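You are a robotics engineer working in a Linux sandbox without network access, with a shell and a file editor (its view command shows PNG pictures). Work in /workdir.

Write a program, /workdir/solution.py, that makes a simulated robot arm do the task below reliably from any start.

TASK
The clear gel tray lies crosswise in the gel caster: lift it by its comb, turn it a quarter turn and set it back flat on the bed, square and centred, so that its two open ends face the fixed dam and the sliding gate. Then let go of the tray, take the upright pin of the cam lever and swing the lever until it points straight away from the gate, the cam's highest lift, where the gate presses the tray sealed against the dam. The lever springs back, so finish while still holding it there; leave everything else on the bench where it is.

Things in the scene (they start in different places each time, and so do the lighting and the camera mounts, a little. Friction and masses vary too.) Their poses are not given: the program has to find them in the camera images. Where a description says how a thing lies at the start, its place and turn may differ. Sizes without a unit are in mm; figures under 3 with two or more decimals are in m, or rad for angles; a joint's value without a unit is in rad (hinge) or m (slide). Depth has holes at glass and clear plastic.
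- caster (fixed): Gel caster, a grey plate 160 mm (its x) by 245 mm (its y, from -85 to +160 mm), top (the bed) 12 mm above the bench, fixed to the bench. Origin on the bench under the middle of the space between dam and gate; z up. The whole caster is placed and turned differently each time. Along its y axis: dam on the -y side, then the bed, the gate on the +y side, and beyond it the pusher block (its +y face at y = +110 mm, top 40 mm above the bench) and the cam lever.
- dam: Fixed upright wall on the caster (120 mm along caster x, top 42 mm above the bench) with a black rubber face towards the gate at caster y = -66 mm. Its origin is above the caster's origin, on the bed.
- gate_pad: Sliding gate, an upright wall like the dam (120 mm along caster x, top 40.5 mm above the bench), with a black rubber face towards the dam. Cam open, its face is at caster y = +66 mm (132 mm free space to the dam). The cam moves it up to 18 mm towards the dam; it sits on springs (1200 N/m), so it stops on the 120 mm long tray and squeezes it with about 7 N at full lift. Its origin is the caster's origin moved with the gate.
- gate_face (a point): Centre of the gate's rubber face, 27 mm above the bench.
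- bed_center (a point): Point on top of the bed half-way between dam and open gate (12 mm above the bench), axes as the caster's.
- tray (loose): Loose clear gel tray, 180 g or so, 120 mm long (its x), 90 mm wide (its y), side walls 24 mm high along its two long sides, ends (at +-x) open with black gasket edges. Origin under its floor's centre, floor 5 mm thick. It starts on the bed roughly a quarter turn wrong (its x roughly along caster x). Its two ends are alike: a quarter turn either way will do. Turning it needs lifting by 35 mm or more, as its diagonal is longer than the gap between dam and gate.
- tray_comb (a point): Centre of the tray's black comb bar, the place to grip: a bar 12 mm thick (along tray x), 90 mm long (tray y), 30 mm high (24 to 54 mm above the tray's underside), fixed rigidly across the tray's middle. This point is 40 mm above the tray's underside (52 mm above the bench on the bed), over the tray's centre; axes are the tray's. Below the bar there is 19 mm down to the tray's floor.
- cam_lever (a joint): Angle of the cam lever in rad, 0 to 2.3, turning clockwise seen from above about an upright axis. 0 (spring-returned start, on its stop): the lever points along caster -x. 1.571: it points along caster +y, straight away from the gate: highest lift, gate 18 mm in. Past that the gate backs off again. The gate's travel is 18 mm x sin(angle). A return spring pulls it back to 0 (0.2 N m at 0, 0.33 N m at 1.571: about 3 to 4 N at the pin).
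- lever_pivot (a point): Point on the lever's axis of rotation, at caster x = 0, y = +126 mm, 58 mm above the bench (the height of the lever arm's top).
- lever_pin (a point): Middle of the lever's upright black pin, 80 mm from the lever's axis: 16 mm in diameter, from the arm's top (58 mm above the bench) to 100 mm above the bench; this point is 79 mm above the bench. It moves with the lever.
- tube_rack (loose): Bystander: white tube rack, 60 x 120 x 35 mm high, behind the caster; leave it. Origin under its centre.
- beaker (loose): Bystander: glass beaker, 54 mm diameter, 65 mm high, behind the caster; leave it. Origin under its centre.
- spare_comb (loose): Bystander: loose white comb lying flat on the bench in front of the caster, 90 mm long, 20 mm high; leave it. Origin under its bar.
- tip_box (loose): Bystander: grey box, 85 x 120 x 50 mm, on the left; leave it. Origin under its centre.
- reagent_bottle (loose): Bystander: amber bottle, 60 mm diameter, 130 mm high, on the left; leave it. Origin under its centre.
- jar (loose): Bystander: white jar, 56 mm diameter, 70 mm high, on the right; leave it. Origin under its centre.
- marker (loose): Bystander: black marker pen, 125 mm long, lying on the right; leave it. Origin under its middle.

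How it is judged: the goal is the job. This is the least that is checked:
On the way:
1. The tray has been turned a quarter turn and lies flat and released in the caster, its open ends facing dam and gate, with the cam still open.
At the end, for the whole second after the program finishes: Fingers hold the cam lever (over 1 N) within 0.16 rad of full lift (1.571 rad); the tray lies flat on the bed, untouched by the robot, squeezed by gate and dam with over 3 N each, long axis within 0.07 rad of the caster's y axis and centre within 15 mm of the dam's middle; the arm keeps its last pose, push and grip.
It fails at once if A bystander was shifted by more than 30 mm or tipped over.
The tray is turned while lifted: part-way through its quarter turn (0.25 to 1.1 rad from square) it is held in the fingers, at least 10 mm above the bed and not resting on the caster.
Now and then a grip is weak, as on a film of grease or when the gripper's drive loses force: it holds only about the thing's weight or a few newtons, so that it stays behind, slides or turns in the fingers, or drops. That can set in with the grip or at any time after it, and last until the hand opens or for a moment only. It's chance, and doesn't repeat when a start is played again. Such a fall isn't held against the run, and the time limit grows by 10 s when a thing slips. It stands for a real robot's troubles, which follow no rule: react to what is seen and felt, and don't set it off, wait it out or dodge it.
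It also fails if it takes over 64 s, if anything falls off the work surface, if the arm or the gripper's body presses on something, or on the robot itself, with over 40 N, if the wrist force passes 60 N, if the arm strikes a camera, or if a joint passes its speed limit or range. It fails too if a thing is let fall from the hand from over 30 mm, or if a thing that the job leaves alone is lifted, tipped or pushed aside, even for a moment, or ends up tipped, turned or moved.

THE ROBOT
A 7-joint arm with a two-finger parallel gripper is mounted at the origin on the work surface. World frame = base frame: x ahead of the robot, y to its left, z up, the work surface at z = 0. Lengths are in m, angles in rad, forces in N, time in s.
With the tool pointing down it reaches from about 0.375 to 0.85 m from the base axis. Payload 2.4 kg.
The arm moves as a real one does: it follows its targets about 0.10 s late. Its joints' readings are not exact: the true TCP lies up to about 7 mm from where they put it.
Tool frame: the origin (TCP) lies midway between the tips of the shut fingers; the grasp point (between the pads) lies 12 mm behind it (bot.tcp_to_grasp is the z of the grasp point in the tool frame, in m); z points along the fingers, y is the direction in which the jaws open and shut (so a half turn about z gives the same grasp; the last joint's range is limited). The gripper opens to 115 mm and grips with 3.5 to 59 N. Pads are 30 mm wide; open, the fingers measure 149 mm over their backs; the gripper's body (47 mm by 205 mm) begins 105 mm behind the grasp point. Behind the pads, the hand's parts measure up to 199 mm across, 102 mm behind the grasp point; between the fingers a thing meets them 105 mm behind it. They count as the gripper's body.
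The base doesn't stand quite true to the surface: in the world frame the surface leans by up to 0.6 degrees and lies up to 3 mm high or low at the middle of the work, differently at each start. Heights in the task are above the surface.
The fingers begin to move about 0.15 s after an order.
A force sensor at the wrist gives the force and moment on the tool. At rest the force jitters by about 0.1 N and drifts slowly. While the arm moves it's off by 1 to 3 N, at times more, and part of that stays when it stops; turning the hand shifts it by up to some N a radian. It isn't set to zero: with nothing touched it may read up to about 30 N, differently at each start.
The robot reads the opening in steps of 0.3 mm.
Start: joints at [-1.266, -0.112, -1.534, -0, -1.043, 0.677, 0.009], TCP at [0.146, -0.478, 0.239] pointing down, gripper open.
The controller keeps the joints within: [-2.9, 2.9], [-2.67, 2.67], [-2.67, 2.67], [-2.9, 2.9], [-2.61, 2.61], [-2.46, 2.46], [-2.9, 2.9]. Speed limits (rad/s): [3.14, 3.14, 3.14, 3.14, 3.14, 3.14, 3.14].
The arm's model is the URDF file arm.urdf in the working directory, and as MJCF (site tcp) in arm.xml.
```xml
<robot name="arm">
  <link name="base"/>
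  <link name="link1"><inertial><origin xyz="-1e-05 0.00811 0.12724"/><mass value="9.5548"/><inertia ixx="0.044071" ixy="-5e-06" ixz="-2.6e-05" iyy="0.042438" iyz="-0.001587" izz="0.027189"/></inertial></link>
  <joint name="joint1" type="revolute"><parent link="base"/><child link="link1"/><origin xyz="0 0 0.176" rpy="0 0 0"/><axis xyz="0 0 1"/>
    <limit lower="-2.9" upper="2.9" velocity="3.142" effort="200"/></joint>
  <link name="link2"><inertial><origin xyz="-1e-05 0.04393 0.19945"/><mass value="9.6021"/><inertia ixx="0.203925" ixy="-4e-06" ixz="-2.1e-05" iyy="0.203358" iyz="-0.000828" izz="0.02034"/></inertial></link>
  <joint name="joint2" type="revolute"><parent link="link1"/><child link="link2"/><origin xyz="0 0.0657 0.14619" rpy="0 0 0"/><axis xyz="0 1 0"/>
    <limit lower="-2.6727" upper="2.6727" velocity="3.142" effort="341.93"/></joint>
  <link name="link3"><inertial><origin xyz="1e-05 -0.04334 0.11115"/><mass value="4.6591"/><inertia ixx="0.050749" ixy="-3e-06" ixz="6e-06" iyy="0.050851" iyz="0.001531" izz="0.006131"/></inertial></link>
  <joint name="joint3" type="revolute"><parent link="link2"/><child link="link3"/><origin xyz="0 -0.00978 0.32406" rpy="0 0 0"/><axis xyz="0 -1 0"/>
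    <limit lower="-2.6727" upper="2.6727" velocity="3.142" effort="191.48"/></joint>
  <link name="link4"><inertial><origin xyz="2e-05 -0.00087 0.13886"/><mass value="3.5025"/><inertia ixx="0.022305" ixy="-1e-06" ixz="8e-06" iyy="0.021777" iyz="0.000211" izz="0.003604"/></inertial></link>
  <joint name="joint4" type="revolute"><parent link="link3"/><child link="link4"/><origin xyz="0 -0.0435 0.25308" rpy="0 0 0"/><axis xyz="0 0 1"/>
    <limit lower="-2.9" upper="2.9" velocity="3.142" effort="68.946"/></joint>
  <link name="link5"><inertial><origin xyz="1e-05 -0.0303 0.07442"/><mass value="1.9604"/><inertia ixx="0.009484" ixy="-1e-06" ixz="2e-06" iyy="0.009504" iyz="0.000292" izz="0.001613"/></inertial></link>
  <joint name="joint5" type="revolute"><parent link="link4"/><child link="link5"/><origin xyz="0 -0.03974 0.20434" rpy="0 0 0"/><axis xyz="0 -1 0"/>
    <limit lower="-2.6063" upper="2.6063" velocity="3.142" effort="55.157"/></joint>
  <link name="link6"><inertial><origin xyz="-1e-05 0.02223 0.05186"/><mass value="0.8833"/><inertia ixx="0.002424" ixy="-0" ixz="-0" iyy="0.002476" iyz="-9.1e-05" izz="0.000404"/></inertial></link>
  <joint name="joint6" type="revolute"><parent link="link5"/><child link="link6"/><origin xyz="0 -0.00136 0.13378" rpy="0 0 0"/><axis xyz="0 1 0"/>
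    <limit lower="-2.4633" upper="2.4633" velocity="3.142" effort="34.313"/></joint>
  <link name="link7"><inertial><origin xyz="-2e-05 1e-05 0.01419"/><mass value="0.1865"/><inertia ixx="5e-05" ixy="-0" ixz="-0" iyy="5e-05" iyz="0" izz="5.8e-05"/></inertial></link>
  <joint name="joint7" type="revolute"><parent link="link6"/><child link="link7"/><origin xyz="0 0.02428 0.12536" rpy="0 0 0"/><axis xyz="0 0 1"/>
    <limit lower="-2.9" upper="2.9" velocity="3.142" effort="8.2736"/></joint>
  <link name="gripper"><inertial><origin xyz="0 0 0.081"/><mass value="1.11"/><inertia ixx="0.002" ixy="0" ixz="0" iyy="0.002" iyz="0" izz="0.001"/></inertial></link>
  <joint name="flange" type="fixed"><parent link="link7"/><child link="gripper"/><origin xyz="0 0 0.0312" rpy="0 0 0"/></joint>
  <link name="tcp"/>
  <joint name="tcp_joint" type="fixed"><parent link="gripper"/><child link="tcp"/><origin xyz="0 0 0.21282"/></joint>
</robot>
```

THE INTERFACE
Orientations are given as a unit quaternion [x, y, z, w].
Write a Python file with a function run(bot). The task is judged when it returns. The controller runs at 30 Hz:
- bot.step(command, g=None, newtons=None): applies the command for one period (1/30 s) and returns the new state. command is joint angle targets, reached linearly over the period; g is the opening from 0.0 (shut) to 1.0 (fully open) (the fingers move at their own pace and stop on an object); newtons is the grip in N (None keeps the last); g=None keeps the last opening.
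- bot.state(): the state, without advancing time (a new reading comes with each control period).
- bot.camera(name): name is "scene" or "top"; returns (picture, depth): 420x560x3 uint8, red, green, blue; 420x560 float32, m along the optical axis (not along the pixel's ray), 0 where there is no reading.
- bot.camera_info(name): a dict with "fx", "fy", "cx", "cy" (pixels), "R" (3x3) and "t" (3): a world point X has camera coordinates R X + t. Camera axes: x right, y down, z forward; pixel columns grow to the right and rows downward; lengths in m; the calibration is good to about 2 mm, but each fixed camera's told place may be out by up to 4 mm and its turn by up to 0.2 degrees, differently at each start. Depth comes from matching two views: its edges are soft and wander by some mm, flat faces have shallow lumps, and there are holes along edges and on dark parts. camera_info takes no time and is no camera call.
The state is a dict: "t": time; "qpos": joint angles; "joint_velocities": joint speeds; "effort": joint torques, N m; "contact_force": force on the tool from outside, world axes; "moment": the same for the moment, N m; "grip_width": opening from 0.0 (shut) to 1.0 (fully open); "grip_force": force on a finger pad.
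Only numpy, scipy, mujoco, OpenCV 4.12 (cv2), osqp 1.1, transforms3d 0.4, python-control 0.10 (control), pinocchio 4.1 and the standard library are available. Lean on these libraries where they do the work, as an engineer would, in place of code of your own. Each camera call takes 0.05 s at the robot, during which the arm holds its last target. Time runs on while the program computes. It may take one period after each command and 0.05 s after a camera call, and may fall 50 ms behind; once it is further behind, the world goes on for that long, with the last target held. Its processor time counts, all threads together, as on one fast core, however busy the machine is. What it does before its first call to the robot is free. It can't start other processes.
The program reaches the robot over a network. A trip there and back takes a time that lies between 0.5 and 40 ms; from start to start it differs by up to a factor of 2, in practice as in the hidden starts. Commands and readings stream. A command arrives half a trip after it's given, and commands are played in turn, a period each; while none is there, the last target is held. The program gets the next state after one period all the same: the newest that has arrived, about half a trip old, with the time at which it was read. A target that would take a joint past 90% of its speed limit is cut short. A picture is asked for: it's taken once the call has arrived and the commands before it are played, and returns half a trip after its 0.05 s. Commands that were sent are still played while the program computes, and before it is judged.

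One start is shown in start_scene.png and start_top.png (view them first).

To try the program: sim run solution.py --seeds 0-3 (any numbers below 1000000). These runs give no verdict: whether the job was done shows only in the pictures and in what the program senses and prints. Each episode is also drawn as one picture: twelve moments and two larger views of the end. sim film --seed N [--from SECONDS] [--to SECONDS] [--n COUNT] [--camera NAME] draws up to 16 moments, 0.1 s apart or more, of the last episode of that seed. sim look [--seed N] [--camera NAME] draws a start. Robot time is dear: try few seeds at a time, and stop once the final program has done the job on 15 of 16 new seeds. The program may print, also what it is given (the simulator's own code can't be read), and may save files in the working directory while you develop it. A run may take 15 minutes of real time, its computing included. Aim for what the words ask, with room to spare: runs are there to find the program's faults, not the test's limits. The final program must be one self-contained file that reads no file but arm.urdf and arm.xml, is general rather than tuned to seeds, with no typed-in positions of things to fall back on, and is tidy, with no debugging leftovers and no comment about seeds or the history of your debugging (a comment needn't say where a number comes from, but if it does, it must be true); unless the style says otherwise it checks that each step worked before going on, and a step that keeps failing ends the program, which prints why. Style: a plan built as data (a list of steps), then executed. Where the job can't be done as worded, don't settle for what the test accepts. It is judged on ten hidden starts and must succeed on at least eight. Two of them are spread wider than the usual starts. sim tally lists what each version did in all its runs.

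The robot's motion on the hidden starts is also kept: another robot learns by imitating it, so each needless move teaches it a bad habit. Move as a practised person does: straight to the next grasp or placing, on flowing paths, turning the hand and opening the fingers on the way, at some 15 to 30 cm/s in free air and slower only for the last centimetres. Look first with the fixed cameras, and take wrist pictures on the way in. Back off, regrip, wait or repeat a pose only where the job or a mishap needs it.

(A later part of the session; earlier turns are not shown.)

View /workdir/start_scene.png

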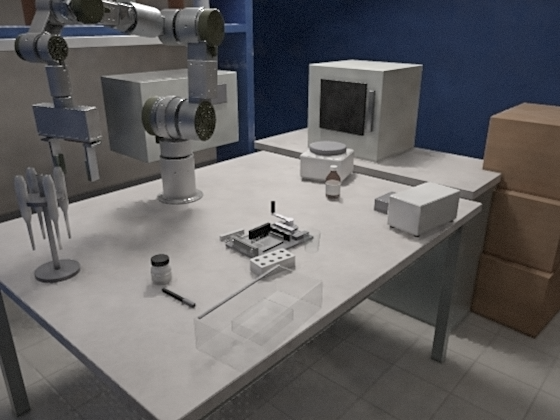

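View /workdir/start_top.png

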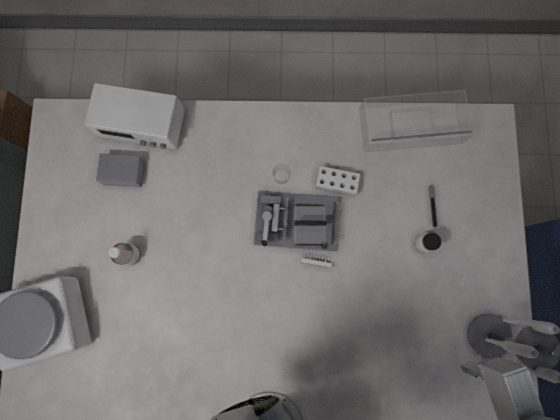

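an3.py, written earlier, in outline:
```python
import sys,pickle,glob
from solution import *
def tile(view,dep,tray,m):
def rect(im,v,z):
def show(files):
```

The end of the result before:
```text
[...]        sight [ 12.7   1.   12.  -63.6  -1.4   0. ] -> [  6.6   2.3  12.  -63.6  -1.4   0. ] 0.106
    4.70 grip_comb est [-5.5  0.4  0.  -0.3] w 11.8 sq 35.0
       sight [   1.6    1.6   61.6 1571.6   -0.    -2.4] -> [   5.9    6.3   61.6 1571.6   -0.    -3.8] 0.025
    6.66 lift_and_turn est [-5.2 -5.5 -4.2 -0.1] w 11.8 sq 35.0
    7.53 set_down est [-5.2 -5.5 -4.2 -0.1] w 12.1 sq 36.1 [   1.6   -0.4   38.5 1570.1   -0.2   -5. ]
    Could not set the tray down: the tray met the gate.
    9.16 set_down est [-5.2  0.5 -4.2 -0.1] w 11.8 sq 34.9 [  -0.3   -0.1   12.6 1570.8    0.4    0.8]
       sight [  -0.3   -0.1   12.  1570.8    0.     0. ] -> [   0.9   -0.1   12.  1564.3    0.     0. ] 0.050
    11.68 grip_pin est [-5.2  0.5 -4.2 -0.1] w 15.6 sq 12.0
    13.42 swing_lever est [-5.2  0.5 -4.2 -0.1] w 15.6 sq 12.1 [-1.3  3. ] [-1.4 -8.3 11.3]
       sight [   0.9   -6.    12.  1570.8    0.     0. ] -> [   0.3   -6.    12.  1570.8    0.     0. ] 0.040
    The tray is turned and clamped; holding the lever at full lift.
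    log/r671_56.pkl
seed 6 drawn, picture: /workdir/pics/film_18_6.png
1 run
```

```bash
cd /workdir; python an3.py log/r587* log/r599* log/r691* log/r671*; python -c "
from an3 import *
trace('log/r691_84.pkl',('swing_lever',),3)
L=pickle.load(open('log/r599_203.pkl','rb'))['L']
for tag,t,tg,p,f,m,w,sq,q in L:
  if 4.1<t<5.4:print(tag,'%.2f'%t,tg[:4]*1e3,(p-tg)[:3]*1e3,f-L[0][4],'%.1f %.1f'%(w*1e3,sq))
"
```

View /workdir/v.png

View /workdir/pics/film_16_4.png

```text
swing_lever 11.83 [ -75.3  120.6   74.  1549.2] [0.3 2.3 0.3] [ 0.3  3.1 -1.2] 15.6 12.0
swing_lever 11.93 [ -75.2  122.3   74.  1527.2] [0.3 0.5 0.3] [ 0.1  4.3 -0.1] 15.6 12.0
swing_lever 12.03 [ -74.8  127.9   74.  1456.7] [-0.2 -4.9  0.2] [-0.   1.2  3.6] 15.6 12.0
swing_lever 12.13 [ -73.1  137.3   74.2 1337.7] [ -1.7 -11.7  -0.1] [ 0.3 -2.  11.9] 15.6 12.0
swing_lever 12.23 [ -69.8  147.9   74.6 1198.3] [ -4.3 -13.8  -0.5] [-1.3 -2.  12.6] 15.6 12.0
swing_lever 12.33 [ -65.   158.1   75.  1057.4] [ -7.  -13.5  -1. ] [-3.4 -0.7 11.4] 15.6 12.0
swing_lever 12.43 [-58.8 167.5  75.4 916.4] [ -9.5 -12.4  -1.3] [-2.9 -1.7 10.1] 15.6 12.0
swing_lever 12.53 [-51.3 176.   75.7 775.4] [-12.  -11.2  -1.7] [-2.9 -1.7  9.2] 15.6 12.0
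swing_lever 12.63 [-42.7 183.3  76.1 634.4] [-14.4  -9.7  -2. ] [-3.9 -1.   9.5] 15.6 12.0
swing_lever 12.73 [-33.2 189.3  76.4 493.4] [-16.5  -7.7  -2.4] [-5.6  1.7  9.8] 15.6 12.0
swing_lever 12.83 [-23.  194.1  76.7 352.5] [-18.4  -5.6  -2.7] [-5.9  3.1  9.9] 15.6 12.0
swing_lever 12.93 [-12.3 197.6  77.  213.1] [-19.4  -3.1  -3. ] [-6.8  3.8  9.5] 15.6 12.0
swing_lever 13.03 [ -2.9 199.4  77.   94.1] [-18.1  -0.3  -2.9] [-8.5  6.3 10.2] 15.6 12.0
swing_lever 13.13 [  2.8 200.3  77.   23.6] [-13.6   1.6  -2.9] [-7.3  8.  11. ] 15.6 12.0
swing_lever 13.23 [  4.6 200.8  77.    1.6] [-8.2  2.2 -3. ] [-6.2  4.7 11.8] 15.6 12.0
swing_lever 13.33 [  4.7 201.   77.    0. ] [-5.5  2.4 -3. ] [-5.3  3.1 11.7] 15.6 12.0
swing_lever 13.43 [  4.7 201.   77.    0. ] [-5.   2.4 -2.9] [-5.1  2.3 10.6] 15.6 12.0
swing_lever 16.52 [ -75.3  120.6   74.  1549.2] [-0.5  2.4 -0.3] [ 0.2  2.7 -1.2] 15.6 12.0
swing_lever 16.62 [ -75.2  122.3   74.  1527.2] [-0.5  0.5 -0.3] [-0.4  4.7  0.1] 15.6 12.0
swing_lever 16.72 [ -74.8  127.9   74.  1456.7] [-1.1 -5.  -0.3] [-0.9  5.4 -0.2] 15.6 12.0
swing_lever 16.82 [ -73.1  137.3   74.  1337.7] [ -2.9 -13.5  -0.3] [-1.2 -2.7  0.1] 15.6 12.0
swing_lever 16.92 [ -69.8  147.9   74.  1198.3] [ -5.6 -16.8  -0.3] [-1.8 -3.1  1. ] 15.6 12.0
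swing_lever 17.02 [ -65.   158.1   74.  1057.4] [ -8.7 -16.6  -0.3] [-3.  -0.7  4.4] 15.6 12.0
swing_lever 17.12 [-58.8 167.5  74.  916.4] [-11.8 -15.6  -0.4] [-4.3 -1.7  3.7] 15.6 12.0
swing_lever 17.22 [-51.3 176.   74.1 775.4] [-14.7 -14.2  -0.6] [-5.5 -0.4  5.1] 15.6 12.0
swing_lever 17.32 [-42.9 183.5  74.3 634.4] [-17.3 -12.5  -0.8] [-9.7  1.   9.4] 15.6 12.0
swing_lever 17.42 [-33.6 190.   74.5 493.4] [-19.4 -10.5  -1.1] [-10.6   4.6   8.8] 16.0 12.0
swing_lever 17.52 [-23.5 195.4  74.7 352.5] [-21.   -8.3  -1.3] [-11.    5.8   9.3] 16.0 12.1
swing_lever 17.62 [-12.7 199.4  75.  213.1] [-21.7  -5.4  -1.5] [-11.6   7.3   7.5] 16.0 12.1
swing_lever 17.72 [ -3.1 201.7  75.1  94.1] [-20.2  -2.6  -1.6] [-9.9  8.6  6.1] 16.0 12.1
swing_lever 17.82 [  2.7 203.   75.2  23.6] [-14.   -0.6  -1.6] [-8.4  9.4  5.6] 16.0 12.0
swing_lever 17.92 [  4.6 203.6  75.3   1.6] [-7.7 -0.1 -1.7] [-5.2  5.8  6.5] 16.0 12.0
swing_lever 18.02 [  4.7 203.8  75.4   0. ] [-5.  -0.  -1.8] [-5.3  4.8  6.6] 16.0 12.0
swing_lever 18.12 [  4.7 203.8  75.4   0. ] [-4.5  0.  -1.8] [-5.2  4.1  4.7] 16.0 12.0
lift_and_turn 4.19 [   2.5   -1.3   38.  -116.6] [ 0.7 -0.   0.4] [-0.7 -0.5  2.9] 11.8 35.0
lift_and_turn 4.22 [   2.5   -1.3   38.2 -116.6] [ 0.7 -0.   0.3] [-0.2  0.   1.9] 11.8 35.0
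lift_and_turn 4.26 [   2.5   -1.3   38.5 -116.6] [ 0.7 -0.  -0. ] [-0.4 -0.1  1.7] 11.8 35.0
lift_and_turn 4.29 [   2.5   -1.3   39.2 -116.6] [ 0.7 -0.  -0.8] [-0.5 -0.3  2.6] 11.8 35.0
lift_and_turn 4.33 [   2.5   -1.3   40.4 -116.6] [ 0.7 -0.  -1.9] [-0.3 -0.2  1.8] 11.8 35.0
lift_and_turn 4.36 [   2.5   -1.3   42.1 -116.6] [ 0.7 -0.  -3.7] [-0.4 -0.   1.9] 11.8 35.0
lift_and_turn 4.39 [   2.5   -1.3   44.5 -116.6] [ 0.7 -0.  -6.1] [-0.6 -0.2  2.5] 11.8 35.0
lift_and_turn 4.42 [   2.5   -1.3   47.5 -116.6] [ 0.7 -0.  -9. ] [-0.3 -0.2  2. ] 11.8 35.0
lift_and_turn 4.46 [   2.5   -1.3   51.  -116.6] [  0.7  -0.  -12.6] [-0.2 -0.1  1.6] 11.8 35.0
lift_and_turn 4.49 [   2.5   -1.3   55.1 -116.6] [  0.6  -0.  -16.5] [ 2.4 -0.4 -1.5] 11.8 35.0
lift_and_turn 4.53 [   2.5   -1.3   59.4 -116.6] [ -1.6   0.2 -20.3] [ 1.3  0.2 -3.3] 11.8 35.0
lift_and_turn 4.56 [   2.5   -1.3   63.9 -116.6] [ -4.9   0.5 -23.1] [-1.7  1.  -4.8] 11.8 35.0
lift_and_turn 4.59 [   2.5   -1.3   68.3 -116.6] [ -6.8   0.6 -24.2] [-2.3  0.5 -4.3] 11.8 35.0
lift_and_turn 4.62 [   2.5   -1.3   72.3 -116.1] [ -6.4   0.6 -23.5] [-1.3  0.2 -3.5] 11.8 35.0
lift_and_turn 4.66 [   2.5   -1.3   75.9 -113.7] [ -4.5   0.4 -21.1] [ 0.7  0.7 -3.1] 11.8 35.0
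lift_and_turn 4.69 [   2.5   -1.3   78.8 -107.6] [ -1.9   0.1 -17.6] [ 1.2 -0.6 -1.3] 11.8 35.0
lift_and_turn 4.72 [  2.6  -1.3  81.2 -95.5] [  0.2  -0.1 -13.6] [ 1.6 -0.4 -1.2] 11.8 35.0
lift_and_turn 4.76 [  2.6  -1.3  83.  -75.9] [ 1.5 -0.2 -9.7] [ 1.3 -1.1  0.6] 11.8 18.4
put_tray_down 4.79 [  2.6  -1.3  83.  -76.7] [ 2.2 -0.3 -5.2] [ 0.8 -1.4  1.8] 11.8 14.2
put_tray_down 4.83 [   4.8   -1.6   77.8 -108.4] [0.1 0.  3.3] [0.9 0.  1.2] 11.8 35.0
put_tray_down 4.86 [   4.8   -1.6   77.8 -108.4] [-0.1  0.   5.5] [-0.   0.4  0.9] 11.8 35.0
put_tray_down 4.89 [   4.8   -1.6   77.8 -108.4] [ 0.1 -0.   6.4] [-0.5  0.4  0.6] 11.8 35.0
put_tray_down 4.92 [   4.8   -1.6   77.8 -108.4] [ 0.6 -0.   5.9] [ 1.5 -0.3 -0.3] 11.8 35.0
put_tray_down 4.96 [   4.8   -1.6   77.8 -108.4] [-0.3  0.1  4.6] [ 0.2 -0.2 -2.2] 11.8 35.0
put_tray_down 4.99 [   4.8   -1.6   77.8 -108.4] [-1.7  0.2  3.6] [-1.5 -0.2 -3. ] 11.8 35.0
put_tray_down 5.03 [   4.8   -1.6   77.8 -108.4] [-1.8  0.2  3.5] [-1.5  0.1 -0.9] 12.1 0.0
put_tray_down 5.06 [   4.8   -1.6   77.8 -108.4] [-0.4  0.1  4.2] [-0.5  0.6 -0.3] 14.6 0.0
put_tray_down 5.09 [   4.8   -1.6   77.8 -108.4] [ 1.1 -0.   5. ] [0.1 0.6 0.9] 17.7 0.0
put_tray_down 5.12 [   4.8   -1.6   77.8 -108.4] [ 2.  -0.1  5.2] [ 0.7 -0.   0.9] 21.5 0.0
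put_tray_down 5.16 [   4.8   -1.6   77.8 -108.4] [ 2.  -0.1  4.8] [0.4 0.  0.5] 25.3 0.0
put_tray_down 5.19 [   4.8   -1.6   77.8 -108.4] [ 1.4 -0.1  4. ] [-0.3 -0.3  0.2] 29.2 0.0
put_tray_down 5.22 [   4.8   -1.6   77.8 -108.4] [ 0.7 -0.   3.1] [ 0.2 -0.1 -0.1] 33.3 0.0
put_tray_down 5.26 [   4.8   -1.6   77.8 -108.4] [0.2 0.  2.3] [ 0.3 -0.4  0.2] 37.5 0.0
reach_comb 5.38 [   4.8   -1.6   77.7 -108.5] [0. 0. 1.] [-0.3 -0.2  0.4] 49.6 0.0
```

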